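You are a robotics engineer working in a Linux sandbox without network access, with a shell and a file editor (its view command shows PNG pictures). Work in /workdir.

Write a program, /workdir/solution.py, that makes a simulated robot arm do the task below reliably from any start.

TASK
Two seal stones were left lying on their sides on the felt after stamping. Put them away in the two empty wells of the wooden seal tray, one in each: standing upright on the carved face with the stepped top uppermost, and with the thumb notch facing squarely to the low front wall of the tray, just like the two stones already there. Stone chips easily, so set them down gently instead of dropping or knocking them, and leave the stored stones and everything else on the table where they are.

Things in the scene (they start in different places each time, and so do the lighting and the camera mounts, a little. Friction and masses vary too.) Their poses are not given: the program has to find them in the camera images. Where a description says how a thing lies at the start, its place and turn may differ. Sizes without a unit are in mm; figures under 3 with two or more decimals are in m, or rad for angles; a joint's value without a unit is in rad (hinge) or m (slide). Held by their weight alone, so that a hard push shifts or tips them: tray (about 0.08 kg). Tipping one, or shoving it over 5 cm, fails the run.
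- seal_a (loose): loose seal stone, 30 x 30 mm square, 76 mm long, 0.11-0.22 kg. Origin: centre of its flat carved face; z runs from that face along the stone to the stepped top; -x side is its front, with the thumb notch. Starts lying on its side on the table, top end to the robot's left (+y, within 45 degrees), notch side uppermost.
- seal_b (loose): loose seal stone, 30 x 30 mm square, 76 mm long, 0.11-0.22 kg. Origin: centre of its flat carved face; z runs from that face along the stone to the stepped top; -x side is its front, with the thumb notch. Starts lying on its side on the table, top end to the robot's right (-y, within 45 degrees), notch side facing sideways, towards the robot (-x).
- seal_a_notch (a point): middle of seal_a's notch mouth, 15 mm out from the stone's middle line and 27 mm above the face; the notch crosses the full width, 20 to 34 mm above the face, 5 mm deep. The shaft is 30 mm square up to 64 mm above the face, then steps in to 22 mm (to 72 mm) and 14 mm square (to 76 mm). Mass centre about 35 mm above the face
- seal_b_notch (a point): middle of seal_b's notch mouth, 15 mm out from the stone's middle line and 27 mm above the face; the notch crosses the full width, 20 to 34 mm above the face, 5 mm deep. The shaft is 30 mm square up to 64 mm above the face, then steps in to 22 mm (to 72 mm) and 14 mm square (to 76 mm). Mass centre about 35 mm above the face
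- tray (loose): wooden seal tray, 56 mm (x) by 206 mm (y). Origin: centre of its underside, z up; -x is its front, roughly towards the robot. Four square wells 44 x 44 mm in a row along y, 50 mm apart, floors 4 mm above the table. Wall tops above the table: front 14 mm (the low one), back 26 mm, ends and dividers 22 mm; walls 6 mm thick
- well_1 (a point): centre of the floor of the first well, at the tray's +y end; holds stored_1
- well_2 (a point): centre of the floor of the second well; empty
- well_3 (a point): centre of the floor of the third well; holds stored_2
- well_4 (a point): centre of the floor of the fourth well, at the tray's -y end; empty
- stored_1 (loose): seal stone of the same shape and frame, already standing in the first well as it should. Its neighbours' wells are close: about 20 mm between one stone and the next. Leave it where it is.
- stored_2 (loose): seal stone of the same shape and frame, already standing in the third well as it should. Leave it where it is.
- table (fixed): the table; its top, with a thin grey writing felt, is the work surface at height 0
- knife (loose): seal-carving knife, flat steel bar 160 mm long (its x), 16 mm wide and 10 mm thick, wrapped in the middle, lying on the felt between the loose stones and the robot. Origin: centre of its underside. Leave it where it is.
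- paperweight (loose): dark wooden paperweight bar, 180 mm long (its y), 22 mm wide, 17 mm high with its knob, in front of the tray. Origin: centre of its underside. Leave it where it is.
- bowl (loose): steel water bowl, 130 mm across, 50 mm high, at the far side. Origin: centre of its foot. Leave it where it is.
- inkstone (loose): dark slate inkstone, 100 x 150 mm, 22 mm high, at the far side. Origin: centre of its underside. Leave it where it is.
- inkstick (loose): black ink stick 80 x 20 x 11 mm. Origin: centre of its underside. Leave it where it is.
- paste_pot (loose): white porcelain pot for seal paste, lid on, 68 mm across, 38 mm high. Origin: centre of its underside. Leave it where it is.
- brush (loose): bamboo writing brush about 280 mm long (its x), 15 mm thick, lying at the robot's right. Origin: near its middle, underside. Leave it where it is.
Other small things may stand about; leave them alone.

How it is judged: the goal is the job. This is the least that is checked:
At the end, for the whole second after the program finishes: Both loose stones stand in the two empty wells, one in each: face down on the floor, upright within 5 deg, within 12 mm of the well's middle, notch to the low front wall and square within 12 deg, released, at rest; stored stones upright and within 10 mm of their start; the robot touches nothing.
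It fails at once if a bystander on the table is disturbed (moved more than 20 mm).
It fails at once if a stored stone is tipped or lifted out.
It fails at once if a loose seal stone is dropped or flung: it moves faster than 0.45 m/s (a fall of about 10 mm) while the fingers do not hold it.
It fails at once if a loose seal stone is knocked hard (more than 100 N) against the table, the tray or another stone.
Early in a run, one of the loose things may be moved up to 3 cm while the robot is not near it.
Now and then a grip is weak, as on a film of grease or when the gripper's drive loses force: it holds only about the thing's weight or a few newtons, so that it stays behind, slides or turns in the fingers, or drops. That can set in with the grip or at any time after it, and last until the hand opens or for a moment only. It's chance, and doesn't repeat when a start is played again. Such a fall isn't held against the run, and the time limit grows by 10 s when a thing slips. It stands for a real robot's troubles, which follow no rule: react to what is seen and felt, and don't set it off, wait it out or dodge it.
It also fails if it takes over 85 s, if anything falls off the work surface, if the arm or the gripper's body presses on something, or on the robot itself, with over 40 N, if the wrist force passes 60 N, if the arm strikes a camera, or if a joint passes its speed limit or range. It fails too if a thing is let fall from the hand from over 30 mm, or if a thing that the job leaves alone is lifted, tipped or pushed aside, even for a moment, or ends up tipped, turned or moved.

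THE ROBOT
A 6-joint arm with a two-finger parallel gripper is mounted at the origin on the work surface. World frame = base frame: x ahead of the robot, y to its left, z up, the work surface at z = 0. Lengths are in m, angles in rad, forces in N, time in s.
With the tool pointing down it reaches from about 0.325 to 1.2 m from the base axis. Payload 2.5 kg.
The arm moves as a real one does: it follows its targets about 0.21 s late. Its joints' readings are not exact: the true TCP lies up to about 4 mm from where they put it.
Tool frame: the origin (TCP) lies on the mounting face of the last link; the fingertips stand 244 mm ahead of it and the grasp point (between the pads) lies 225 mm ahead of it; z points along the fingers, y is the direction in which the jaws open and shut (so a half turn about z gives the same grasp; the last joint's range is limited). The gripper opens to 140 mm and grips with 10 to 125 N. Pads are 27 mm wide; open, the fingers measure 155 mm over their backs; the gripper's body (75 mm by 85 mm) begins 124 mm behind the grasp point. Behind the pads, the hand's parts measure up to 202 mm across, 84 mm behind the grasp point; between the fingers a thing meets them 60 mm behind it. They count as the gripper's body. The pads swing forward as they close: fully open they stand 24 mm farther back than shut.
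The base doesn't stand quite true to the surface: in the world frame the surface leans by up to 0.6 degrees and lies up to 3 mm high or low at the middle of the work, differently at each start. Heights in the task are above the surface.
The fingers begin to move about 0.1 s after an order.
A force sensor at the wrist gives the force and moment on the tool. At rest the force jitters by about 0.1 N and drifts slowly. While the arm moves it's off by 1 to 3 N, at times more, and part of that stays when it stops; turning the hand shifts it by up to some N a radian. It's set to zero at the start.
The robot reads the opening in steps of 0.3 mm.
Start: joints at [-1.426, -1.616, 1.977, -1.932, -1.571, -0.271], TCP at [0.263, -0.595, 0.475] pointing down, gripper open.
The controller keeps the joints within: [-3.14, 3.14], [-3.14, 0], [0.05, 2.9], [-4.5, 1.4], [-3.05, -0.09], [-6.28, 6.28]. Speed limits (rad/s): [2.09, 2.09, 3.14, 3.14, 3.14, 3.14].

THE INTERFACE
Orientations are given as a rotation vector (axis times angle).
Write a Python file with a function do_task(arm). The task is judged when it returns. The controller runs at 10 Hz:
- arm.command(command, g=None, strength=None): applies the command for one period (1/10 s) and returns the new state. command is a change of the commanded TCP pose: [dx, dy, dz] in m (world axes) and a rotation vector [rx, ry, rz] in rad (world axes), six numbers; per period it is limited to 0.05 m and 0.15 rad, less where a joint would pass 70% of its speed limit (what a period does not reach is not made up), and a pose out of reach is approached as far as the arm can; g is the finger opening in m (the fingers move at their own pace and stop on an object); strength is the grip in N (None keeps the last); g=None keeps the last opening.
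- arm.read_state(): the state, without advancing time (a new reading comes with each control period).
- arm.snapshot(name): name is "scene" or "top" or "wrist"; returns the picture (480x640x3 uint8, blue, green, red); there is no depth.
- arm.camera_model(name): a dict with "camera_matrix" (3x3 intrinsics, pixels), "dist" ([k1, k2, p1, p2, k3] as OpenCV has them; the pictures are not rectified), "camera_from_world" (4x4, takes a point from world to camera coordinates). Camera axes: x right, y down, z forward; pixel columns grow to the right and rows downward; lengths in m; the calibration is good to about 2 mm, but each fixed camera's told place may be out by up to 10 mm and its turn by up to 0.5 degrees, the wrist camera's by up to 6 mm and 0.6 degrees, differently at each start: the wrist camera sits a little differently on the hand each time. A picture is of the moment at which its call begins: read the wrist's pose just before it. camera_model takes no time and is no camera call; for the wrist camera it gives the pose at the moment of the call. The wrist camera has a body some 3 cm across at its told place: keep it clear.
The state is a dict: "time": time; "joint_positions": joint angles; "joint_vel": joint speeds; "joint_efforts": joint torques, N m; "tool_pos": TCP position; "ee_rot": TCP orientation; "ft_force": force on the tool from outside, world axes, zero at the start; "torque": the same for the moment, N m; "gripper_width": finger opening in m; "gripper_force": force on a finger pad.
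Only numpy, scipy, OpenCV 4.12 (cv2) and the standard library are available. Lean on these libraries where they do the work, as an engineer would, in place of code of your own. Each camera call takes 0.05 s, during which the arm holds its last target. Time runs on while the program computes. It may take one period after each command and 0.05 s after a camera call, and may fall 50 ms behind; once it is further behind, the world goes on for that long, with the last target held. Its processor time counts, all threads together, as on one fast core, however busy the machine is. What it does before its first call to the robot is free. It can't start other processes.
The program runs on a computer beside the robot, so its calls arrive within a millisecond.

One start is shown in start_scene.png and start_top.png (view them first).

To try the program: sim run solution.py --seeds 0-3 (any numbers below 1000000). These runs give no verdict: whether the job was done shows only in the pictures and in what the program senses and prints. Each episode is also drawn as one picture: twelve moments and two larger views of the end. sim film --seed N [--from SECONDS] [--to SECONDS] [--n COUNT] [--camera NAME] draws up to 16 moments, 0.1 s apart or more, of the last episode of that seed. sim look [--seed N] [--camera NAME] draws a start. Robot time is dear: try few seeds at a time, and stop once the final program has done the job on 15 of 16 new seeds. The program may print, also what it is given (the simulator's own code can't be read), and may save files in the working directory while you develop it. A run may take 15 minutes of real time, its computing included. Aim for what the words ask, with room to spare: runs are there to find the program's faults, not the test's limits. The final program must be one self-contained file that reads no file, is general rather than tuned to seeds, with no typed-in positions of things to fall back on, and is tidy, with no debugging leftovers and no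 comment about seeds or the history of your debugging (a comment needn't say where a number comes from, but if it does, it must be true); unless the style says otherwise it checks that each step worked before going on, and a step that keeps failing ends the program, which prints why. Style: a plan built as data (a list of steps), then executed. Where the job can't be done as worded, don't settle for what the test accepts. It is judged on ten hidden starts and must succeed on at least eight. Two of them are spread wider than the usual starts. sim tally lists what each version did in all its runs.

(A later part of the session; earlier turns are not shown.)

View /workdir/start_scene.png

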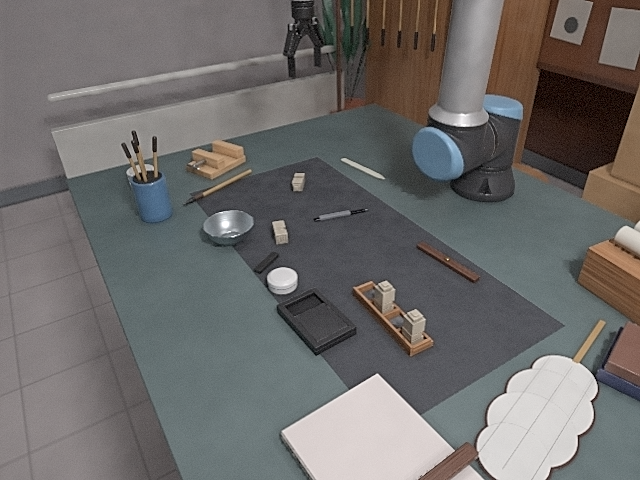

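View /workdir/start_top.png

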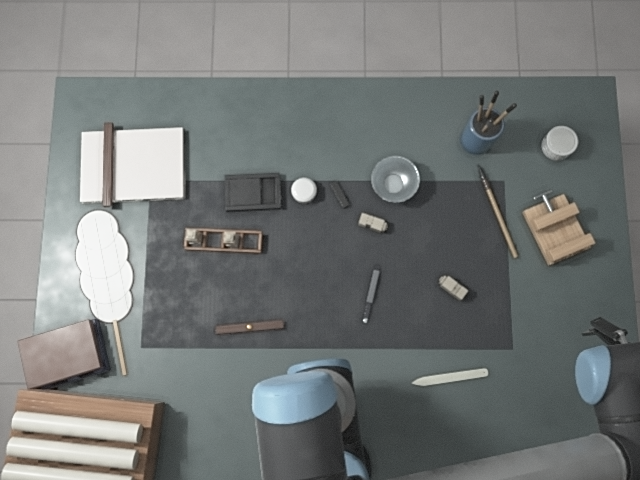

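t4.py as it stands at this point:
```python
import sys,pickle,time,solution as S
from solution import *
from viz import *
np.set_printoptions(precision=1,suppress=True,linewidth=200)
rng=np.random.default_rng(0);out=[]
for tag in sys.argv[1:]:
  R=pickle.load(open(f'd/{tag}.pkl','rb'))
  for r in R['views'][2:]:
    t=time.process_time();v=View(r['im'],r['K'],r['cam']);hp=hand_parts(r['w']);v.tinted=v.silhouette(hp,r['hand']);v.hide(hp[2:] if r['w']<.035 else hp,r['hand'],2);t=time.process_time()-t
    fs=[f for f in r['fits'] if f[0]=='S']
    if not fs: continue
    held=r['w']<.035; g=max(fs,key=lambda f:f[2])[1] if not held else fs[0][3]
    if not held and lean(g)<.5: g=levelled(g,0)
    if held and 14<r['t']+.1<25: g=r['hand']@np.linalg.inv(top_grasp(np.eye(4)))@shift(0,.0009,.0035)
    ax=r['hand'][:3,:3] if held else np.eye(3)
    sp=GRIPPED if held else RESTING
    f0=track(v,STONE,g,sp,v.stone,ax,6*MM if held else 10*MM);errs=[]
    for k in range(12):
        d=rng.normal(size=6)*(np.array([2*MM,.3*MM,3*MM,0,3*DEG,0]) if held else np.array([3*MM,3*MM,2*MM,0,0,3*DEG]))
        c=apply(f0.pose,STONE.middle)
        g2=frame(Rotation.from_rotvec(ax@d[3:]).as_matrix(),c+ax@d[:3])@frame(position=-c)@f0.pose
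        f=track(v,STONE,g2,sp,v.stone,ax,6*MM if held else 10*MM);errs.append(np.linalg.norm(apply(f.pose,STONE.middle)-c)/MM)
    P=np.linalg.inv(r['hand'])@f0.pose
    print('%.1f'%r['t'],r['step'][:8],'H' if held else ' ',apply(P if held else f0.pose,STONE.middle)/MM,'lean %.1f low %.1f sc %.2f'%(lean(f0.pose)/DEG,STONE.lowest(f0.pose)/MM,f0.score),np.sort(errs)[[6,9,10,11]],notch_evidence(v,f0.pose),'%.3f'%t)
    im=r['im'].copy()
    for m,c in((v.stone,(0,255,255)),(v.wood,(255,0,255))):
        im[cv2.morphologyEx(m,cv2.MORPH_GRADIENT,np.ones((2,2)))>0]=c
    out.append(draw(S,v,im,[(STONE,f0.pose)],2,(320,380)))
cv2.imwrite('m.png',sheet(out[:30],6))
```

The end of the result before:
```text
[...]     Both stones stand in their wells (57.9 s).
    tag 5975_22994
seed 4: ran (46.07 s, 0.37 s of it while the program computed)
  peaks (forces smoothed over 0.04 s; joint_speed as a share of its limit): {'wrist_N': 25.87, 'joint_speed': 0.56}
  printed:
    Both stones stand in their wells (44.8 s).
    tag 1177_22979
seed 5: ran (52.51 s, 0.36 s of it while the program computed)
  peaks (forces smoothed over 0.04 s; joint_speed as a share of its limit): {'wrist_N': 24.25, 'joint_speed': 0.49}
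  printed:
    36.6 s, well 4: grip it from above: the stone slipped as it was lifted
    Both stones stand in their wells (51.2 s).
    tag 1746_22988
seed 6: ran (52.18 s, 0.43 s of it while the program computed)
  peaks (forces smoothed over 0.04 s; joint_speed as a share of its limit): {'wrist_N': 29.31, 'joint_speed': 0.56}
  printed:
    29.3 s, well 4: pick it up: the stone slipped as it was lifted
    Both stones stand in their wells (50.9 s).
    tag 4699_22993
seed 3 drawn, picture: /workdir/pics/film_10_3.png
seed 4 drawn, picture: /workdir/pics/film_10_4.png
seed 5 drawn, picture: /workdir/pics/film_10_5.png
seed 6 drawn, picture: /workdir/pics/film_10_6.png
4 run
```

```bash
cd /workdir; cat d/5975_22994.txt; sed -n '/ 3[3-9]\.. /,$p' d/1746_22988.txt | head -30;  sed -n '/ 2[5-9]\.. /,$p' d/4699_22993.txt | head -30; grep -h "touch\|SEATED\|mount" d/*_229*.txt
```

```text
  0.0 calibrate
  0.0   mount [  66.3    3.2 -200. ] sc 0.68
  0.0 survey
  0.0   survey [546. 306.] 0 [(array([433.9,  56.9]), -120), (array([ 450.3, -329.5]), 103)]
  0.0 find
  3.1   rest [431.   65.5   7.7] lean 89.9 low -7.1 sc 0.94 d 12.1 a 1.1 [ 2.   0.  -1.6 -3.1]
  3.1 lay_within_reach
  3.1 take
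  4.1   rest [431.3  65.5   6.2] lean 89.9 low -8.6 sc 0.98 d 1.5 a 0.3 [ 4.   0.  -3.1 -4.9]
  6.3   held [6.3 0.  8.7] pitch -90.1 lean 90.1 low 11.8 sc 0.95  [ 5.8  0.  -5.  -8.8]
  7.8   held [6.4 0.  8.7] pitch -90.1 lean 90.1 low 39.1 sc 0.96  [  7.8   0.   -7.  -11.8]
 10.1   touch True z 14.7 F [-1.7 -1.8 -1.8 -1.5 16.  22.6] low [-8.9]
 10.7 take
 11.9   rest [514.8  91.9   8.7] lean 89.8 low -6.3 sc 0.95 d 3.5 a 0.2 [  9.8   0.   -8.8 -15.3]
 14.2   held [-3.4 -0.  14.2] pitch -49.5 lean 89.5 low 13.8 sc 0.91  [ 11.8   0.  -10.7 -19. ]
 14.2 stand_up
 16.3   held [-3.5  0.  14.1] pitch -49.4 lean 0.3 low 2.0 sc 0.95  [ 13.8   0.  -11.6 -21. ]
 17.7   touch True z 38.0 F [-2.  -2.1 -1.6 -1.8  3.9 10.5] low [-6.4]
 18.1 grip_from_above
 18.1 take
 19.4   rest [513.6  92.8  31.5] lean 0.1 low -6.4 sc 0.94 d 3.4 a 0.7 [ 13.8   0.  -11.6 -21. ]
 21.6   held [ 0.1  0.1 17.8] pitch -0.2 lean 0.2 low 13.9 sc 0.97  [ 13.8   0.  -11.6 -21. ]
 21.6 bring_to_well
 22.8   held [ 0.1  0.  18.2] pitch -0.2 lean 0.1 low 41.0 sc 0.97  [ 13.8   0.  -11.6 -21. ]
 22.8   tray [544.6 314.5  -7.5] [ 0.8  0.  -0. ] sc 0.87 True
 25.1 seat
 25.1   held [-0.   0.1 18.7] pitch -0.1 lean 0.1 low 33.8 sc 0.93  [ 13.8   0.  -11.6 -21. ]
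 25.1   tray [544.5 314.   -7.5] [ 1.  0. -0.] sc 0.92 True
 27.1   touch True z 53.2 F [-1.8 -1.8 -2.1 -1.9  7.9 11.3] low [-3.5]
 27.3 check_seated
 28.4   tray [544.2 313.8  -7.2] [ 1.1  0.  -0. ] sc 0.89 True
 28.4   SEATED [ 0.  -0.3  0.1] [-0.1  0.  -0.2] sc 0.96
 28.4 find
 31.4   rest [ 428.9 -319.7    6.6] lean 90.1 low -8.3 sc 0.99 d 25.6 a 0.8 [8. 2. 0. 2.]
 31.4 take
 32.4   rest [ 428.7 -320.3    5.4] lean 90.2 low -9.5 sc 0.97 d 1.3 a 0.1 [16.  4.  0.  4.]
 34.6   held [-1.6  0.  14.5] pitch -57.4 lean 90.4 low 10.8 sc 0.96  [20.  2.  0.  6.]
 34.6 stand_up
 36.9   held [-1.5  0.2 16.2] pitch -59.4 lean 2.1 low -2.7 sc 0.78  [24.8  0.8  0.   8. ]
 38.0   touch True z 36.7 F [-1.3 -1.6 -1.6 -1.4 14.6 24. ] low [-9.2]
 38.9 grip_from_above
 38.9 take
 40.9   rest [ 430.  -312.6   29.3] lean 0.3 low -8.7 sc 0.92 d 3.9 a 0.3 [24.8  0.8  0.   8. ]
 43.2   held [-0.2  0.1 39.4] pitch 0.3 lean 0.6 low -9.9 sc 0.92 SLIP [24.8  0.8  0.   8. ]
 43.2   FAILED the stone slipped as it was lifted
 43.2   FAILED the stone slipped as it was lifted
 43.2 recover
 43.2   held [-0.1  0.1 39.3] pitch 0.4 lean 0.6 low -9.5 sc 0.91  [24.8  0.8  0.   8. ]
 45.1   touch False z 56.6 F [0.6 0.7 0.7 0.5 0.6 0.6] low [-20.7]
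 45.1   held [-0.5  0.1 29. ] pitch 0.2 lean 0.5 low -10.5 sc 0.89 SLIP [24.8  0.8  0.   8. ]
 45.9 find
 46.5   rest [ 430.5 -312.9   27.8] lean 0.6 low -10.3 sc 0.91 d 0.6 a 0.3 [24.8  0.8  0.   8. ]
 46.5 grip_from_above
 46.5 take
 47.4   rest [ 430.4 -312.8   28.1] lean 0.7 low -10.0 sc 0.92 d 0.3 a 0.4 [24.8  0.8  0.   8. ]
 49.6   held [-0.2  0.3 17.6] pitch -0.4 lean 0.2 low 10.7 sc 0.81  [24.8  0.8  0.   8. ]
 49.6 bring_to_well
 52.7   held [-0.2  0.2 18.2] pitch -0.4 lean 0.1 low 40.9 sc 0.97  [24.8  0.8  0.   8. ]
 52.7   tray [544.5 314.5  -7.6] [ 0.9  0.  -0. ] sc 0.86 True
 53.7 seat
 53.7   held [-0.4  0.2 18.5] pitch -0.5 lean 0.0 low 34.0 sc 0.96  [24.8  0.8  0.   8. ]
 53.7   tray [544.5 314.3  -7.8] [ 1.  0. -0.] sc 0.88 True
 55.9   touch True z 51.6 F [-1.2 -1.6 -1.8 -1.4 14.2 20.7] low [-4.8]
 56.1 check_seated
 57.2   tray [544.2 314.1  -7.9] [ 1.1  0.  -0. ] sc 0.90 True
 57.2   SEATED [ 0.4 -0.2 -0.2] [-0.1  0.1 -0.3] sc 0.89
 57.2 withdraw
 19.9   held [-0.5  0.5 18.7] pitch -0.5 lean 0.1 low 38.6 sc 0.91  [14.7  4.2  0.   0.9]
 19.9   tray [461.1 354.9  -2.7] [-8.3  0.   0. ] sc 0.93 True
 22.0   touch True z 57.2 F [-1.9 -1.7 -1.8 -1.7  7.1 13.6] low [0.6]
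 22.2 check_seated
 23.3   tray [460.8 354.8  -2.7] [-8.3  0.   0. ] sc 0.88 True
 23.3   SEATED [ 0.2 -0.2  0.3] [-0.3  0.2 -0.4] sc 0.91
 23.3 find
 25.8   rest [ 552.6 -257.3    6.7] lean 90.1 low -8.1 sc 0.96 d 8.8 a 1.7 [ 2.   0.  -1.9 -2.9]
 25.8 take
 26.8   rest [ 552.9 -257.     8.3] lean 89.9 low -6.6 sc 0.94 d 1.5 a 0.4 [ 4.   0.  -3.6 -5.6]
 29.0   held [-3.3  0.1 14.3] pitch -49.6 lean 89.6 low 13.5 sc 0.87  [ 6.   0.  -5.5 -8.7]
 29.0 stand_up
 31.2   held [-3.4 -0.1 14.4] pitch -49.3 lean 0.3 low 1.6 sc 0.94  [  4.3   0.   -7.4 -16.3]
 32.6   touch True z 37.5 F [-1.3 -1.1 -1.  -0.4 12.1 18.4] low [-7.3]
 33.0 grip_from_above
 33.0 take
 34.3   rest [ 561.8 -238.8   30.7] lean 0.3 low -7.3 sc 0.91 d 2.4 a 0.5 [  4.3   0.   -7.4 -16.3]
 36.6   held [-0.4 -0.  41.1] pitch -0.3 lean 0.6 low -10.3 sc 0.95 SLIP [  4.3   0.   -7.4 -16.3]
 36.6   FAILED the stone slipped as it was lifted
 36.6   FAILED the stone slipped as it was lifted
 36.6 recover
 36.6   held [-0.3 -0.  41. ] pitch -0.4 lean 0.6 low -9.9 sc 0.96  [  4.3   0.   -7.4 -16.3]
 38.5   touch False z 58.0 F [0.8 0.3 0.4 0.6 0.2 0.3] low [-21.1]
 38.5   held [-0.3 -0.1 29.9] pitch -0.3 lean 0.5 low -9.9 sc 0.95 SLIP [  4.3   0.   -7.4 -16.3]
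 39.3 find
 39.9   rest [ 561.5 -238.9   28.3] lean 0.6 low -9.8 sc 0.91 d 0.2 a 0.2 [  4.3   0.   -7.4 -16.3]
 39.9 grip_from_above
 39.9 take
 40.8   rest [ 561.7 -239.    28.5] lean 0.6 low -9.7 sc 0.94 d 0.2 a 0.1 [  4.3   0.   -7.4 -16.3]
 43.0   held [ 0.  -0.  17.6] pitch -0.2 lean 0.8 low 10.9 sc 0.95  [  4.3   0.   -7.4 -16.3]
 26.1   rest [ 519.3 -261.6   11.7] lean 90.1 low -3.1 sc 0.94 d 6.9 a 1.7 [ 2.   0.  -1.4 -2.5]
 26.1 take
 27.1   rest [ 519.8 -261.    13. ] lean 90.0 low -1.9 sc 0.92 d 1.4 a 0.2 [ 4.   0.  -3.1 -5.7]
 29.3   held [-11.    0.3  23.3] pitch -49.4 lean 89.4 low 6.2 sc 0.89 SLIP [ 6.   0.  -2.3 -6.3]
 29.3   FAILED the stone slipped as it was lifted
 29.3 recover
 29.4   held [-11.4   0.2  23.6] pitch -49.2 lean 89.2 low 5.9 sc 0.86  [ 8.   0.  -1.4 -6.8]
 30.9   touch True z 37.9 F [-1.3 -1.2 -1.3 -0.5 20.1 30.7] low [-2.8]
 31.8 find
 32.6   rest [ 519.9 -262.1   12.4] lean 89.4 low -2.8 sc 0.96 d 1.4 a 0.5 [10.   0.  -3.3 -9.9]
 32.6 take
 33.6   rest [ 520.4 -261.7   13.3] lean 89.4 low -2.0 sc 0.93 d 1.0 a 0.1 [ 12.    0.   -5.  -13.1]
 35.8   held [-3.4  0.2 14.2] pitch -49.1 lean 89.1 low 18.2 sc 0.87  [ 14.    0.   -7.  -16.8]
 35.8 stand_up
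 38.0   held [-3.6  0.1 14.6] pitch -49.3 lean 0.4 low 6.0 sc 0.95  [ 12.    0.   -8.9 -24.4]
 38.9   touch True z 45.7 F [ 0.  -0.3  0.  -0.3  4.7  9.5] low [0.9]
 39.3 grip_from_above
 39.3 take
 40.7   rest [ 520.7 -238.6   38.8] lean 0.4 low 0.8 sc 0.92 d 2.2 a 0.4 [ 12.    0.   -8.9 -24.4]
 43.0   held [-0.6 -0.1 21.5] pitch -0.3 lean 0.8 low 17.2 sc 0.97  [ 12.    0.   -8.9 -24.4]
 43.0 bring_to_well
 45.5   held [-0.6 -0.1 21.6] pitch -0.1 lean 0.3 low 49.7 sc 0.88  [ 12.    0.   -8.9 -24.4]
 45.5   tray [441.4 288.3   0.6] [-5.3  0.  -0. ] sc 0.70 True
 46.6 seat
 46.6   held [-0.6 -0.1 21.6] pitch -0.1 lean 0.1 low 42.5 sc 0.89  [ 12.    0.   -8.9 -24.4]
 46.6   tray [441.8 288.1   0.6] [-5.5  0.1 -0. ] sc 0.79 True
 48.8   touch True z 61.9 F [-1.  -0.9 -0.4 -1.  11.  18.8] low [2.4]
 49.0 check_seated
 50.1   tray [441.6 287.9   0.5] [-5.5  0.1 -0. ] sc 0.78 True
 50.1   SEATED [ 0.6 -0.1 -0.8] [-0.1  0.7 -0.6] sc 0.82
  0.0   mount [  64.8    2.8 -207. ] sc 0.72
 10.3   touch True z 43.6 F [-1.8 -1.8 -1.9 -2.3  4.2  9.6] low [-0.9]
 20.3   touch True z 57.8 F [-1.7 -1.6 -1.6 -1.6 11.2 17. ] low [0.7]
 21.6   SEATED [ 0.7  0.2 -0.9] [ 0.4  0.5 -0.3] sc 0.96
 31.5   touch True z 44.4 F [-2.2 -2.1 -1.8 -0.8 18.1 26.7] low [-1.8]
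 42.7   touch True z 57.9 F [-1.2 -1.1 -1.2 -1.4  6.2 14.2] low [1.7]
 44.0   SEATED [ 0.3 -0.1 -0.2] [ 0.5  0.5 -0.7] sc 0.88
  0.0   mount [  61.9    1.7 -204.7] sc 0.60
 10.1   touch True z 40.4 F [-1.7 -1.4 -1.5 -1.7 14.2 25.5] low [-4.7]
 22.0   touch True z 57.2 F [-1.9 -1.7 -1.8 -1.7  7.1 13.6] low [0.6]
 23.3   SEATED [ 0.2 -0.2  0.3] [-0.3  0.2 -0.4] sc 0.91
 32.6   touch True z 37.5 F [-1.3 -1.1 -1.  -0.4 12.1 18.4] low [-7.3]
 38.5   touch False z 58.0 F [0.8 0.3 0.4 0.6 0.2 0.3] low [-21.1]
 49.2   touch True z 54.0 F [-1.1 -1.2 -0.8 -1.1  2.3  2.2] low [-1.7]
 50.5   SEATED [-0.1 -0.2 -1.1] [ 0.2  0.3 -0.2] sc 0.80
  0.0   mount [  64.3    1.8 -198.8] sc 0.64
 10.7   touch True z 48.8 F [-0.7 -0.7 -1.1  0.1 17.  23. ] low [1.7]
 22.4   touch True z 61.9 F [-1.2 -1.5 -1.5 -1.2  9.3 17.7] low [4.6]
 23.7   SEATED [ 0.3 -0.1  0.5] [-0.   0.7 -0.8] sc 0.89
 30.9   touch True z 37.9 F [-1.3 -1.2 -1.3 -0.5 20.1 30.7] low [-2.8]
 38.9   touch True z 45.7 F [ 0.  -0.3  0.  -0.3  4.7  9.5] low [0.9]
 48.8   touch True z 61.9 F [-1.  -0.9 -0.4 -1.  11.  18.8] low [2.4]
 50.1   SEATED [ 0.6 -0.1 -0.8] [-0.1  0.7 -0.6] sc 0.82
  0.0   mount [  66.3    3.2 -200. ] sc 0.68
 10.1   touch True z 14.7 F [-1.7 -1.8 -1.8 -1.5 16.  22.6] low [-8.9]
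 17.7   touch True z 38.0 F [-2.  -2.1 -1.6 -1.8  3.9 10.5] low [-6.4]
 27.1   touch True z 53.2 F [-1.8 -1.8 -2.1 -1.9  7.9 11.3] low [-3.5]
 28.4   SEATED [ 0.  -0.3  0.1] [-0.1  0.  -0.2] sc 0.96
 38.0   touch True z 36.7 F [-1.3 -1.6 -1.6 -1.4 14.6 24. ] low [-9.2]
 45.1   touch False z 56.6 F [0.6 0.7 0.7 0.5 0.6 0.6] low [-20.7]
 55.9   touch True z 51.6 F [-1.2 -1.6 -1.8 -1.4 14.2 20.7] low [-4.8]
 57.2   SEATED [ 0.4 -0.2 -0.2] [-0.1  0.1 -0.3] sc 0.89
```

```bash
cd /workdir; python3 - <<'E'
import pickle,numpy as np
for tag,a,b in (('5975_22994',42.2,43.4),('1746_22988',35.6,36.7),('4699_22993',28.3,29.5),('4699_22993',42,43.1)):
    R=pickle.load(open(f'd/{tag}.pkl','rb'));print(tag)
    print(' '.join('%.1f/%.1f/%.1f'%(t['gripper_width']*1e3,t['gripper_force'],t['ft_force'][2]) for t in R['ticks'] if a<t['time']<b))
E
sed -n '/^# -* the job/,$p' solution.py
```

```text
5975_22994
44.0/0.0/-0.3 29.2/25.2/1.6 29.2/25.2/3.1 29.5/14.5/-1.6 29.7/9.2/-1.2 29.7/8.4/-0.8 29.7/7.3/-1.6 29.7/6.5/-0.9 29.5/9.0/-1.2 29.5/9.0/-0.7 29.5/9.0/-0.7
1746_22988
44.0/0.0/0.2 29.2/25.0/-1.2 29.2/25.4/3.1 29.5/12.9/-1.1 29.7/4.0/-1.3 29.7/3.6/-0.9 29.7/3.2/0.1 29.7/2.9/0.4 29.7/3.9/-0.1 29.7/3.8/-0.2
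4699_22993
44.0/0.0/-0.2 44.0/0.0/-0.2 28.9/25.6/4.4 28.9/25.6/5.3 28.9/25.2/-1.9 29.7/6.0/-1.6 29.7/5.3/-1.7 29.7/4.5/-1.1 28.0/31.5/-1.6 28.0/31.5/-1.4 28.0/31.5/-1.6
4699_22993
44.0/0.0/-0.0 28.9/24.9/-0.0 28.9/25.1/3.1 28.9/24.8/-1.3 28.9/24.8/-1.5 28.9/24.8/-2.3 28.9/24.8/-1.0 28.9/24.8/-1.0 28.9/24.8/-1.1 28.9/24.8/-0.8
# ---------------------------------------------------------------- the job

SIDE_GRIP_ALONG = 44 * MM     # grasp point's distance from the carved face, for a lying stone
TOP_GRIP_ALONG = 55 * MM      # the same for a standing one
TIP_CLEARANCE = 4.5 * MM      # of the fingertips above what a lying stone rests on
PICK_TILTS = (40 * DEG, 33 * DEG)
STANDOFF = 52 * MM            # of the last look before a grasp
NARROW, WIDE = 44 * MM, 76 * MM
STANDING_LEAN = 25 * DEG
CARRY_HEIGHT = 48 * MM
HOVER = 5 * MM                # where the creep towards a support begins
GOOD_FIT = 0.62               # for finding something
FAIR_FIT = 0.48               # for confirming what is expected
NOTCH_MARGIN = 1.5


@dataclass
class Stone:
    """What is known of one loose stone."""

    well: int
    pose: np.ndarray = None
    in_hand: np.ndarray = None
    taken_at: np.ndarray = None
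    lost: bool = False
    seated: bool = False
    notch_votes: np.ndarray = None

    @property
    def middle(self):
        return apply(self.pose, STONE.middle)

    @property
    def standing(self):
        return lean(self.pose) < STANDING_LEAN

    @property
    def notch_known(self):
        return self.notch_votes[0] - self.notch_votes[1:].max() > NOTCH_MARGIN

    def update(self, view, pose):
        """Take a fitted pose, turned so that the notch is where all pictures so far put it."""
        self.notch_votes = self.notch_votes + notch_evidence(view, pose)
        winner = int(self.notch_votes.argmax())
        self.notch_votes = np.roll(self.notch_votes, -winner)
        self.pose = pose @ QUARTER_TURNS[winner]

    def nearest_turn(self, pose):
        """Of the four poses with the same outline, the one most like the last known."""
        return min((pose @ quarter for quarter in QUARTER_TURNS),
                   key=lambda turned: difference(turned, self.pose)[1])


def backed_off(hand, distance):
    return hand @ shift(z=-distance)


def at_height(pose, height):
    return shift(z=height - pose[2, 3]) @ pose


def top_grasp(pose):
    """Hand pose along a standing stone's axis, jaws on its front and back, camera on its left."""
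    return pose @ frame(turn("z", np.pi / 2) @ POINTING_DOWN, (0, 0, TOP_GRIP_ALONG))


def side_grasp(pose, tilt):
    """Hand pose on a lying stone's flanks, leaning over its top end, camera uppermost."""
    axis = pose[:3, 2]
    jaws = min(pose[:3, 0], pose[:3, 1], key=lambda side: abs(side[2]))
    jaws = jaws * np.sign(np.cross(UP, axis) @ jaws)
    upper = np.cross(axis, jaws)
    slant = max(lean(pose) - tilt, 0)
    ahead = -axis * np.cos(slant) - upper * np.sin(slant)
    rise = (tip_reach(30 * MM) * np.sin(slant) + 13.5 * np.cos(slant) - 15) * MM + TIP_CLEARANCE
    return frame(np.column_stack([np.cross(jaws, ahead), jaws, ahead]),
                 apply(pose, (0, 0, SIDE_GRIP_ALONG)) + upper * rise)


def levelled(pose, tilt):
    """The pose turned the short way, about its middle, until its axis leans by `tilt`."""
    spin = Rotation.from_rotvec(unit(np.cross(UP, pose[:3, 2]) + 1e-9) * (tilt - lean(pose)))
    middle = apply(pose, STONE.middle)
    return frame(spin.as_matrix(), middle) @ frame(position=-middle) @ pose


class Job:
    """The steps of the job. Each checks its own result and raises StepFailed if it is wrong."""

    def __init__(self, arm):
        self.robot = Robot(arm)
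        self.stones = [Stone(well=2), Stone(well=4)]
        self.tray = None
        self.felt = None
        self.floor_points = []
        self.pad_views = []

    # What is known of the table

    def filled_wells(self):
        return [*STORED_WELLS, *(stone.well for stone in self.stones if stone.seated)]

    def stored_poses(self):
        return [self.tray @ WELLS[well] for well in self.filled_wells()]

    def others(self, stone):
        return [other for other in self.stones if other is not stone and not other.seated]

    def floor(self, point):
        """Height of the felt, as last measured near a point."""
        near = [(np.linalg.norm(known[:2] - point[:2]), known[2]) for known in self.floor_points]
        return min(near)[1] if near else 0.0

    def note_floor(self, pose):
        """Remember the felt's height under a stone that rests on it."""
        middle = apply(pose, STONE.middle)
        self.floor_points = [known for known in self.floor_points
                             if np.linalg.norm(known[:2] - middle[:2]) > 60 * MM]
        self.floor_points.append(np.r_[middle[:2], STONE.lowest(pose)])

    def near_tray(self, point, margin):
        return bool(np.all(np.abs(apply(np.linalg.inv(self.tray), point)[:2])
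                           < TRAY.high.max(0)[:2] + margin))

    def clear_of_stored(self, hand):
        """Whether the hand, camera included, keeps off the stones in the tray."""
        stations = [(0, 0, 25), (0, -45, 40), (0, -85, 60), (0, -135, 60), (65, -205, 25)]
        for pose, (x, z, radius) in itertools.product(self.stored_poses(), stations):
            point = apply(np.linalg.inv(pose) @ hand, (x * MM, 0, z * MM))
            point[2] -= np.clip(point[2], 0, 64 * MM)
            if np.linalg.norm(point) < (radius + 25) * MM:
                return False
        return True

    def leaning_grasp(self, stone):
        """A grasp from which the lying stone can be stood up, if the hand can lean that far."""
        for tilt in PICK_TILTS:
            grasp = side_grasp(stone.pose, tilt)
            way_in = [grasp, backed_off(grasp, STANDOFF)]
            if within_reach([to_vector(pose) for pose in way_in]) and all(map(self.clear_of_stored, way_in)):
                return grasp
        return None

    def grasp_for(self, stone):
        if stone.standing:
            return top_grasp(stone.pose)
        grasp = self.leaning_grasp(stone)
        return side_grasp(stone.pose, 0) if grasp is None else grasp

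    def travel(self, goal, opening):
        """Take the empty hand to a pose, passing above everything on the felt."""
        robot = self.robot
        if difference(robot.hand, goal)[0] < 50 * MM and difference(robot.hand, goal)[1] < 30 * DEG:
            return robot.move(goal, opening=opening, within=2 * MM)
        start, end = (at_height(pose, max(pose[2, 3], 140 * MM)) for pose in (robot.hand, goal))
        poses = [start, end, goal]
        if not within_reach(robot.route(poses)):
            poses.insert(1, to_pose(to_vector(end) * (1, 1, 1, 1, 0, 0)))
        robot.move(*poses, speed=0.4, opening=opening, within=2 * MM)

    # Looking

    def see_tray(self, view, search):
        """Measure the tray; with `search`, allow for its having been moved."""
        guess, yaw = self.tray, heading(self.tray[:3, 0])
        if search:
            guess = match_tray(view, guess[:3, 3], 56 * MM, 2 * MM, yaw + np.arange(-15, 16, 3) * DEG,
                               self.floor(guess[:3, 3]), self.filled_wells())
        uncovered = view.hidden.copy()
        view.hidden |= view.tinted
        for well in self.filled_wells():
            view.hide(STONE.corners, guess @ WELLS[well], 6)
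        spread = LYING / ((1, 1, 1, 2, 2, 1) if search else (10, 10, 8, 4, 4, 30))
        fit = refine(view, TRAY, guess, spread, view.wood, reach=(7 if search else 4) * MM)
        view.hidden = uncovered
        if fit.score > GOOD_FIT:
            self.tray = fit.pose
        return fit.score > GOOD_FIT

    def stones_in(self, view, near, radius, leans):
        """Well-fitting loose stones within `radius` of a point, nearest first."""
        floor = self.floor(near)
        found = []
        for blob, centre in stone_blobs(view):
            if np.linalg.norm(view.on_plane(centre, floor + 25 * MM)[:2] - near[:2]) > radius:
                continue
            fit = fit_blob(view, blob, centre, floor, leans)
            middle = apply(fit.pose, STONE.middle)
            stored = any(np.linalg.norm(middle[:2] - pose[:2, 3]) < 28 * MM for pose in self.stored_poses())
            if fit.score > GOOD_FIT and not stored and shown_share(view, fit.pose) > 0.6:
                found.append(fit)
        return sorted(found, key=lambda fit: np.linalg.norm(apply(fit.pose, STONE.middle) - near))

    def see_resting(self, stone):
        """Measure a stone lying or standing about where it is thought to be; returns how far off."""
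        view, expected = self.robot.look(), stone.pose
        spread = spread_for(lean(expected))
        fit = track(view, expected, spread, spread)
        if fit.score < 0.8 or spread is LYING:
            fit = best([fit, *self.stones_in(view, stone.middle, 75 * MM, [lean(expected)])[:1]])
        if fit.score < GOOD_FIT:
            stone.lost = True
            raise StepFailed("the stone is not where it should be")
        pose = stone.nearest_turn(fit.pose)
        stone.update(view, pose)
        if spread is LYING and not self.near_tray(stone.middle, 10 * MM):
            self.note_floor(stone.pose)
        return difference(pose, expected)

    def see_held(self, stone):
        """Measure the stone in the fingers; returns the view and whether it has slipped."""
        view, hand = self.robot.look(), self.robot.hand
        before = stone.in_hand
        fit = track(view, hand @ before, SLIPPED, HELD, hand[:3, :3], reach=6 * MM)
        if fit.score < 0.75:
            guesses = [hand @ frame(turn("y", pitch * DEG), (x * MM, 0, z * MM)) @ before
                       for pitch in range(-60, 61, 12) for x in (-10, 0, 10) for z in (0, 8, 16, 24, 32)]
            window = view.silhouette(STONE.corners * 3 - STONE.middle * 2, hand @ before)
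            other = best_stone_fit(view, guesses, view.stone & window & (1 - view.tinted), SLIPPED,
                                   hand[:3, :3], tries=4)
            fit = other if other.score > fit.score + 0.04 else fit
        if fit.score < FAIR_FIT:
            raise StepFailed("the stone cannot be made out in the fingers")
        stone.update(view, fit.pose)
        stone.in_hand = np.linalg.inv(hand) @ stone.pose
        slid = np.linalg.norm(apply(stone.in_hand, STONE.middle) - apply(before, STONE.middle))
        swung = np.arccos(np.clip(stone.in_hand[:3, 2] @ before[:3, 2], -1, 1))
        return view, slid > 5 * MM or swung > 6 * DEG

    def search(self, stone):
        """Look from above for a stone that got away: where it was last, then with the top camera."""
        robot = self.robot
        for attempt in range(2):
            yaw = to_vector(robot.hand)[3]
            self.travel(to_pose([*stone.middle[:2], 0.17, yaw, 0, 0]) @ shift(x=-25 * MM), FULLY_OPEN)
            view = robot.look()
            if self.near_tray(stone.middle, 100 * MM):
                self.see_tray(view, search=True)
                for pose in self.stored_poses():
                    view.hide(STONE.corners, pose, 3)
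            for leans, needed in (((0, 90), 0.8), ((0, 15, 35, 55, 75, 90), GOOD_FIT)):
                found = [fit for fit in self.stones_in(view, stone.middle, 0.3, np.array(leans) * DEG)
                         if fit.score > needed and not self.is_another(stone, fit.pose)]
                if found:
                    stone.notch_votes, stone.lost = np.zeros(4), False
                    return stone.update(view, stone.nearest_turn(found[0].pose))
            if attempt == 0:
                self.travel(robot.home, FULLY_OPEN)
                seen = [fit.pose for fit in self.stones_in(robot.overview(), stone.middle, 0.6, (0, np.pi / 2))
                        if not self.is_another(stone, fit.pose)]
                stone.pose = seen[0] if seen else self.tray
        raise StepFailed("the stone is nowhere to be seen")

    def is_another(self, stone, pose):
        return any(np.linalg.norm(apply(pose, STONE.middle) - other.middle) < 45 * MM
                   and abs(pose[:3, 2] @ other.pose[:3, 2]) > 0.9 for other in self.others(stone))

    def read_notch(self, stone):
        """Look at a standing stone from a slant, across a corner, until its notch is certain."""
        start = to_vector(self.robot.hand)[3]
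        yaws = heading(stone.pose[:3, 0]) + np.array([45, 135, 225, 315]) * DEG
        for yaw in sorted(yaws, key=lambda each: abs(wrap(each - start))):
            hand = backed_off(to_pose([*stone.middle, yaw, 30 * DEG, 0]), 110 * MM)
            if not stone.notch_known and within_reach(to_vector(hand)):
                self.travel(hand, FULLY_OPEN)
                self.see_resting(stone)
        if not stone.notch_known:
            raise StepFailed("the stone's notch cannot be made out")

    def fault_in_well(self, stone):
        """What is wrong with the way the stone stands in its well, if anything."""
        pose = np.linalg.inv(self.tray @ WELLS[stone.well]) @ stone.pose
        faults = {"is outside its well": np.abs(pose[:2, 3]).max() > 8.5 * MM,
                  "is not on the well's floor": abs(pose[2, 3]) > 7 * MM,
                  "leans": lean(pose) > 5 * DEG,
                  "does not face the front": abs(heading(pose[:3, 0])) > 6 * DEG}
        return next((fault for fault, present in faults.items() if present), None)

    # Handling

    def take(self, stone):
        """Look once more from close by, close the fingers on the stone and lift it a little."""
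        robot = self.robot
        for _ in range(3):
            robot.move(backed_off(self.grasp_for(stone), STANDOFF), speed=0.25, opening=WIDE)
            distance, angle = self.see_resting(stone)
            if distance < 10 * MM and angle < 10 * DEG:
                break
        else:
            raise StepFailed("the stone's place does not settle")
        grasp = self.grasp_for(stone)
        robot.move(backed_off(grasp, STANDOFF - 5 * MM), backed_off(grasp, 12 * MM), speed=0.12,
                   opening=NARROW, within=20 * MM)
        robot.move(grasp, speed=0.05)
        stone.in_hand = np.linalg.inv(robot.hand) @ stone.pose
        stone.taken_at = stone.middle
        robot.grip()
        robot.move(shift(z=22 * MM) @ grasp, speed=0.08, within=2 * MM)
        if self.see_held(stone)[1]:
            raise StepFailed("the stone slipped as it was lifted")

    def hand_for(self, stone, pose):
        return pose @ np.linalg.inv(stone.in_hand)

    def spot_for(self, stone):
        keep_off = [(other.middle, 40 * MM) for other in self.others(stone)]
        keep_off += [(pose[:3, 3], 70 * MM) for pose in self.stored_poses()]
        spot = self.felt.best_spot(stone.middle, (self.tray @ WELLS[4])[:3, 3], keep_off)
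        return np.r_[spot, self.floor(spot)]

    def set_down(self, stone, floor):
        """Lower the held stone until something carries it."""
        robot = self.robot
        for _ in range(3):
            gap = STONE.lowest(robot.hand @ stone.in_hand) - floor
            if gap > HOVER + 4 * MM:
                robot.move(shift(z=HOVER - gap) @ robot.hand, speed=0.06, within=2 * MM)
            room = apply(robot.hand, hand_parts(robot.width).reshape(-1, 3))[:, 2].min() - floor
            felt = robot.touch_down(min(HOVER + 7 * MM, room - 2 * MM))
            stone.pose = robot.hand @ stone.in_hand
            # In a weak grip the stone gives way before the wrist feels anything.
            if felt or (self.see_held(stone)[1] and abs(STONE.lowest(stone.pose) - floor) < HOVER):
                return
        raise StepFailed("no support was felt under the stone")

    def recover(self, stone):
        """After a failed step: lay down what is held, free the hand and forget the stone's place."""
        robot = self.robot
        stone.lost, stone.seated = True, False
        if robot.holding:
            try:
                self.see_held(stone)
                floor = self.floor(stone.middle)
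                away = np.linalg.norm(stone.middle[:2] - stone.taken_at[:2]) > 25 * MM
                if away and STONE.lowest(stone.pose) > floor + 12 * MM:
                    self.carry_to(stone, frame(stone.pose[:3, :3], self.spot_for(stone)))
                    self.see_held(stone)
                    floor = self.floor(stone.middle)
                self.settle_on(stone, 0 if lean(stone.pose) < 45 * DEG else np.pi / 2, floor)
                stone.lost = False
            except StepFailed as failure:
                print(f"while laying the stone down: {failure}")
                if robot.holding:
                    robot.touch_down(robot.hand[2, 3] - self.floor(stone.middle) - 28 * MM)
        elif stone.in_hand is not None:
            stone.pose = robot.hand @ stone.in_hand
        stone.in_hand = None
        robot.release(max(robot.width, NARROW))
        robot.move(shift(z=max(125 * MM - robot.hand[2, 3], 0)) @ robot.hand, speed=0.2, within=20 * MM)

    def settle_on(self, stone, tilt, floor):
        """Bring the held stone's lean to `tilt`, following any turning in the fingers; set it down."""
        robot = self.robot
        for _ in range(3):
            if abs(lean(stone.pose) - tilt) < 3 * DEG:
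                break
            pose = levelled(stone.pose, tilt)
            hand = self.hand_for(stone, shift(z=floor + 12 * MM - STONE.lowest(pose)) @ pose)
            if not within_reach(to_vector(hand)) or -hand[2, 2] < np.cos(68 * DEG):
                break
            robot.move(at_height(robot.hand, max(hand[2, 3], robot.hand[2, 3]) + 8 * MM), hand, speed=0.1)
            self.see_held(stone)
        self.set_down(stone, floor)

    def carry_to(self, stone, pose):
        """Carry the stone to above a pose: low, unless a stored stone is in the way."""
        robot = self.robot
        line = np.linspace(stone.middle[:2], apply(pose, STONE.middle)[:2], 30)
        blocked = any(np.linalg.norm(line - stored[:2, 3], axis=1).min() < (60 if stone.standing else 85) * MM
                      for stored in self.stored_poses())
        height = self.floor(pose[:3, 3]) + (105 * MM if blocked else CARRY_HEIGHT)
        goal = self.hand_for(stone, shift(z=height - STONE.lowest(pose)) @ pose)
        start = at_height(robot.hand, goal[2, 3])
        if blocked:
            robot.move(start, speed=0.15, within=10 * MM)
        robot.move(start, goal, speed=0.25)

    # The plan's steps

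    def calibrate(self):
        """Correct the wrist camera's place on the hand from how it sees the open pads."""
        robot = self.robot
        if self.pad_views:
            robot.move(shift(0.1, 0.12) @ robot.hand)
        self.pad_views = self.pad_views[-2:] + [robot.picture("wrist", robot.mount)]
        fit = locate_pads(self.pad_views)
        if fit.score < 0.45:
            raise StepFailed("the finger pads cannot be made out")
        robot.mount = np.linalg.inv(fit.pose) @ robot.mount

    def survey(self):
        """Find the tray, both loose stones and the free felt with the top camera."""
        view = self.robot.overview()
        ahead = np.array([0.62, 0.0, 0.0])
        self.tray = match_tray(view, ahead, 0.45, 4 * MM, np.arange(-60, 61, 5) * DEG, 0, STORED_WELLS)
        found = self.stones_in(view, ahead, 0.55, [np.pi / 2])
        if len(found) < 2:
            raise StepFailed(f"{len(found)} loose stones seen instead of 2")
        poses = [fit.pose for fit in sorted(found, key=lambda fit: -fit.score)[:2]]
        poses.sort(key=lambda pose: np.linalg.norm(apply(pose, STONE.middle) - self.tray[:3, 3]))
        for stone, pose in zip(self.stones, poses):
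            stone.pose, stone.notch_votes = pose, np.zeros(4)
        self.felt = FreeFelt(view, poses)

    def find(self, stone):
        """Bring the hand before the stone and measure it with the wrist camera."""
        if stone.lost:
            self.search(stone)
        for _ in range(3):
            if stone.standing:
                self.read_notch(stone)
            grasp = self.grasp_for(stone)
            if not stone.standing:
                grasp = side_grasp(stone.pose, (np.pi - lean(grasp)) / 2)
            self.travel(backed_off(grasp, 110 * MM), WIDE)
            distance, angle = self.see_resting(stone)
            if distance < 60 * MM and angle < 30 * DEG:
                stone.seated = self.fault_in_well(stone) is None
                return
        raise StepFailed("the stone's place does not settle")

    def lay_within_reach(self, stone):
        """Move a stone the hand cannot lean over to a free spot, lying across the arm's reach."""
        robot = self.robot
        self.take(stone)
        spot = self.spot_for(stone)
        flat = levelled(stone.pose, np.pi / 2)
        swings = [wrap(heading(spot) + side * DEG - heading(flat[:3, 2])) for side in (-90, -60, 60, 90)]
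        for swing in sorted(swings, key=abs):
            pose = frame(turn("z", swing) @ flat[:3, :3], spot + UP * 15 * MM) @ frame(position=-STONE.middle)
            if self.leaning_grasp(Stone(stone.well, pose)) is not None:
                break
        self.carry_to(stone, pose)
        self.see_held(stone)
        self.settle_on(stone, np.pi / 2, spot[2])
        robot.release(WIDE)
        stone.in_hand = None
        robot.move(shift(z=30 * MM) @ robot.hand, within=np.inf)
        if self.leaning_grasp(stone) is None:
            raise StepFailed("the hand still cannot lean over the stone")

    def stand_up(self, stone):
        """Turn the stone upright on the way to a free spot, set it down and let go."""
        robot = self.robot
        spot = self.spot_for(stone)
        upright = levelled(stone.pose, 0)[:3, :3]
        options = []
        for yaw in np.arange(-80, 81, 20) * DEG:
            hand = self.hand_for(stone, frame(turn("z", yaw) @ upright, spot + UP * 8 * MM))
            high = max(spot[2] + 92 * MM, robot.hand[2, 3] + 25 * MM)
            first, last = robot.route([hand])[[0, -1]]
            poses = [at_height(robot.hand, high - 20 * MM),
                     at_height(to_pose(0.7 * first + 0.3 * last), high),
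                     at_height(to_pose(0.25 * first + 0.75 * last), high),
                     shift(z=22 * MM) @ hand, hand]
            route = robot.route(poses)
            if within_reach(route) and all(self.clear_of_stored(pose) for pose in poses[2:]):
                options.append((robot.timing(route, 0.25)[-1], yaw, poses))
        if not options:
            raise StepFailed("there is no way to stand the stone up from here")
        robot.move(*min(options)[2], speed=0.25)
        self.see_held(stone)
        self.settle_on(stone, 0, spot[2])
        robot.release(WIDE)
        stone.in_hand = None
        if not stone.standing:
            raise StepFailed("the stone did not come upright")
        stone.pose = levelled(stone.pose, 0)
        self.note_floor(stone.pose)
        # Straighten the hand round the stone before it turns about it.
        straight = to_pose([*stone.middle[:2], stone.pose[2, 3] + 85 * MM, robot.target[3], 0, 0])
        if difference(straight, top_grasp(stone.pose))[1] > 45 * DEG:
            robot.move(to_pose(robot.route([straight]).mean(0)), within=np.inf)

    def grip_from_above(self, stone):
        if not stone.notch_known:
            raise StepFailed("the stone's notch has not been made out")
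        self.take(stone)

    def bring_to_well(self, stone):
        """Measure the tray from beyond its open end, then go round the stored stone to the well."""
        robot = self.robot
        self.carry_to(stone, self.tray @ shift(y=-140 * MM))
        view, _ = self.see_held(stone)
        view.hide(STONE.corners, stone.pose, 4)
        if not self.see_tray(view, search=True):
            raise StepFailed("the tray is not where it should be")
        well = self.tray @ WELLS[stone.well] @ shift(z=38 * MM)
        routes = [[well]]
        if stone.well != 4:
            routes = [[well @ shift(side, -105 * MM), well @ shift(side, 0), well @ shift(side * 0.8, 0), well]
                      for side in (-58 * MM, 58 * MM)]
        routes = [[self.hand_for(stone, pose) for pose in route] for route in routes]
        robot.move(*next((route for route in routes if within_reach(robot.route(route))), routes[-1]),
                   speed=0.16)

    def seat(self, stone):
        """Line the stone up over its well, lower it to the floor and let go."""
        robot = self.robot
        for _ in range(3):
            view, _ = self.see_held(stone)
            view.hide(STONE.corners, stone.pose, 4)
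            self.see_tray(view, search=False)
            well = self.tray @ WELLS[stone.well]
            if lean(np.linalg.inv(well) @ stone.pose) > 20 * DEG:
                raise StepFailed("the stone has turned in the fingers")
            above = well @ shift(z=32 * MM)
            offset = np.linalg.norm((stone.pose - well)[:2, 3])
            if offset < 3 * MM and difference(stone.pose, well)[1] < 3 * DEG:
                break
            robot.move(self.hand_for(stone, above), speed=0.08)
        robot.move(self.hand_for(stone, well @ shift(z=26 * MM)),
                   self.hand_for(stone, well @ shift(z=HOVER)), speed=0.06, within=2 * MM)
        self.set_down(stone, well[2, 3])
        if stone.pose[2, 3] - well[2, 3] > HOVER:
            raise StepFailed("the stone met something above the well's floor")
        robot.release(NARROW)
        stone.in_hand = None

    def check_seated(self, stone):
        """Lift the hand off and see how the stone stands."""
        robot = self.robot
        robot.move(shift(z=60 * MM) @ robot.hand, speed=0.15, within=20 * MM)
        robot.move(shift(z=15 * MM) @ to_pose(robot.target), opening=110 * MM, within=2 * MM)
        view = robot.look()
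        fit = track(view, stone.pose, STANDING, 2 * HELD, reach=5 * MM)
        stone.pose = fit.pose
        view.hide(STONE.corners, stone.pose, 4)
        self.see_tray(view, search=False)
        fault = "cannot be made out" if fit.score < FAIR_FIT else self.fault_in_well(stone)
        if fault:
            raise StepFailed(f"the stone {fault}")
        stone.seated = True

    def withdraw(self):
        self.robot.move(at_height(self.robot.hand, 0.17))


# ---------------------------------------------------------------- the plan

Step = namedtuple("Step", "name action stone needed", defaults=(None, lambda stone: True))
MAX_FAILURES = 4


def make_plan(job):
    def lying(stone):
        return not stone.seated and not stone.standing

    def awkward(stone):
        return lying(stone) and job.leaning_grasp(stone) is None

    def loose(stone):
        return not stone.seated

    plan = [Step("calibrate the wrist camera", job.calibrate), Step("survey the table", job.survey)]
    for stone in job.stones:
        plan += [Step("find the stone", job.find, stone),
                 Step("lay it within reach", job.lay_within_reach, stone, awkward),
                 Step("pick it up", job.take, stone, lying),
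                 Step("stand it on the felt", job.stand_up, stone, lying),
                 Step("grip it from above", job.grip_from_above, stone, loose),
                 Step("bring it to its well", job.bring_to_well, stone, loose),
                 Step("lower it in", job.seat, stone, loose),
                 Step("check how it stands", job.check_seated, stone, loose)]
    return plan + [Step("withdraw", job.withdraw)]


def execute(plan, job):
    """Run the plan. When a step fails with a stone, start on that stone again from where it is."""
    failures = [0] * len(plan)
    index = 0
    while index < len(plan):
        step = plan[index]
        label = step.name if step.stone is None else f"well {step.stone.well}: {step.name}"
        try:
            if step.stone is None:
                step.action()
            elif step.needed(step.stone):
                step.action(step.stone)
            index += 1
        except StepFailed as failure:
            print(f"{job.robot.state['time']:.1f} s, {label}: {failure}")
            failures[index] += 1
            hopeless = failures[index] >= MAX_FAILURES
            if step.stone is not None:
                try:
                    job.recover(step.stone)
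                except StepFailed as trouble:
                    print(f"while freeing the hand: {trouble}")
                index = next(i for i, first in enumerate(plan) if first.stone is step.stone)
            if hopeless:
                print(f"Stopped: '{label}' keeps failing: {failure}")
                return
    print(f"Both stones stand in their wells ({job.robot.state['time']:.1f} s).")


def do_task(arm):
    job = Job(arm)
    execute(make_plan(job), job)
```

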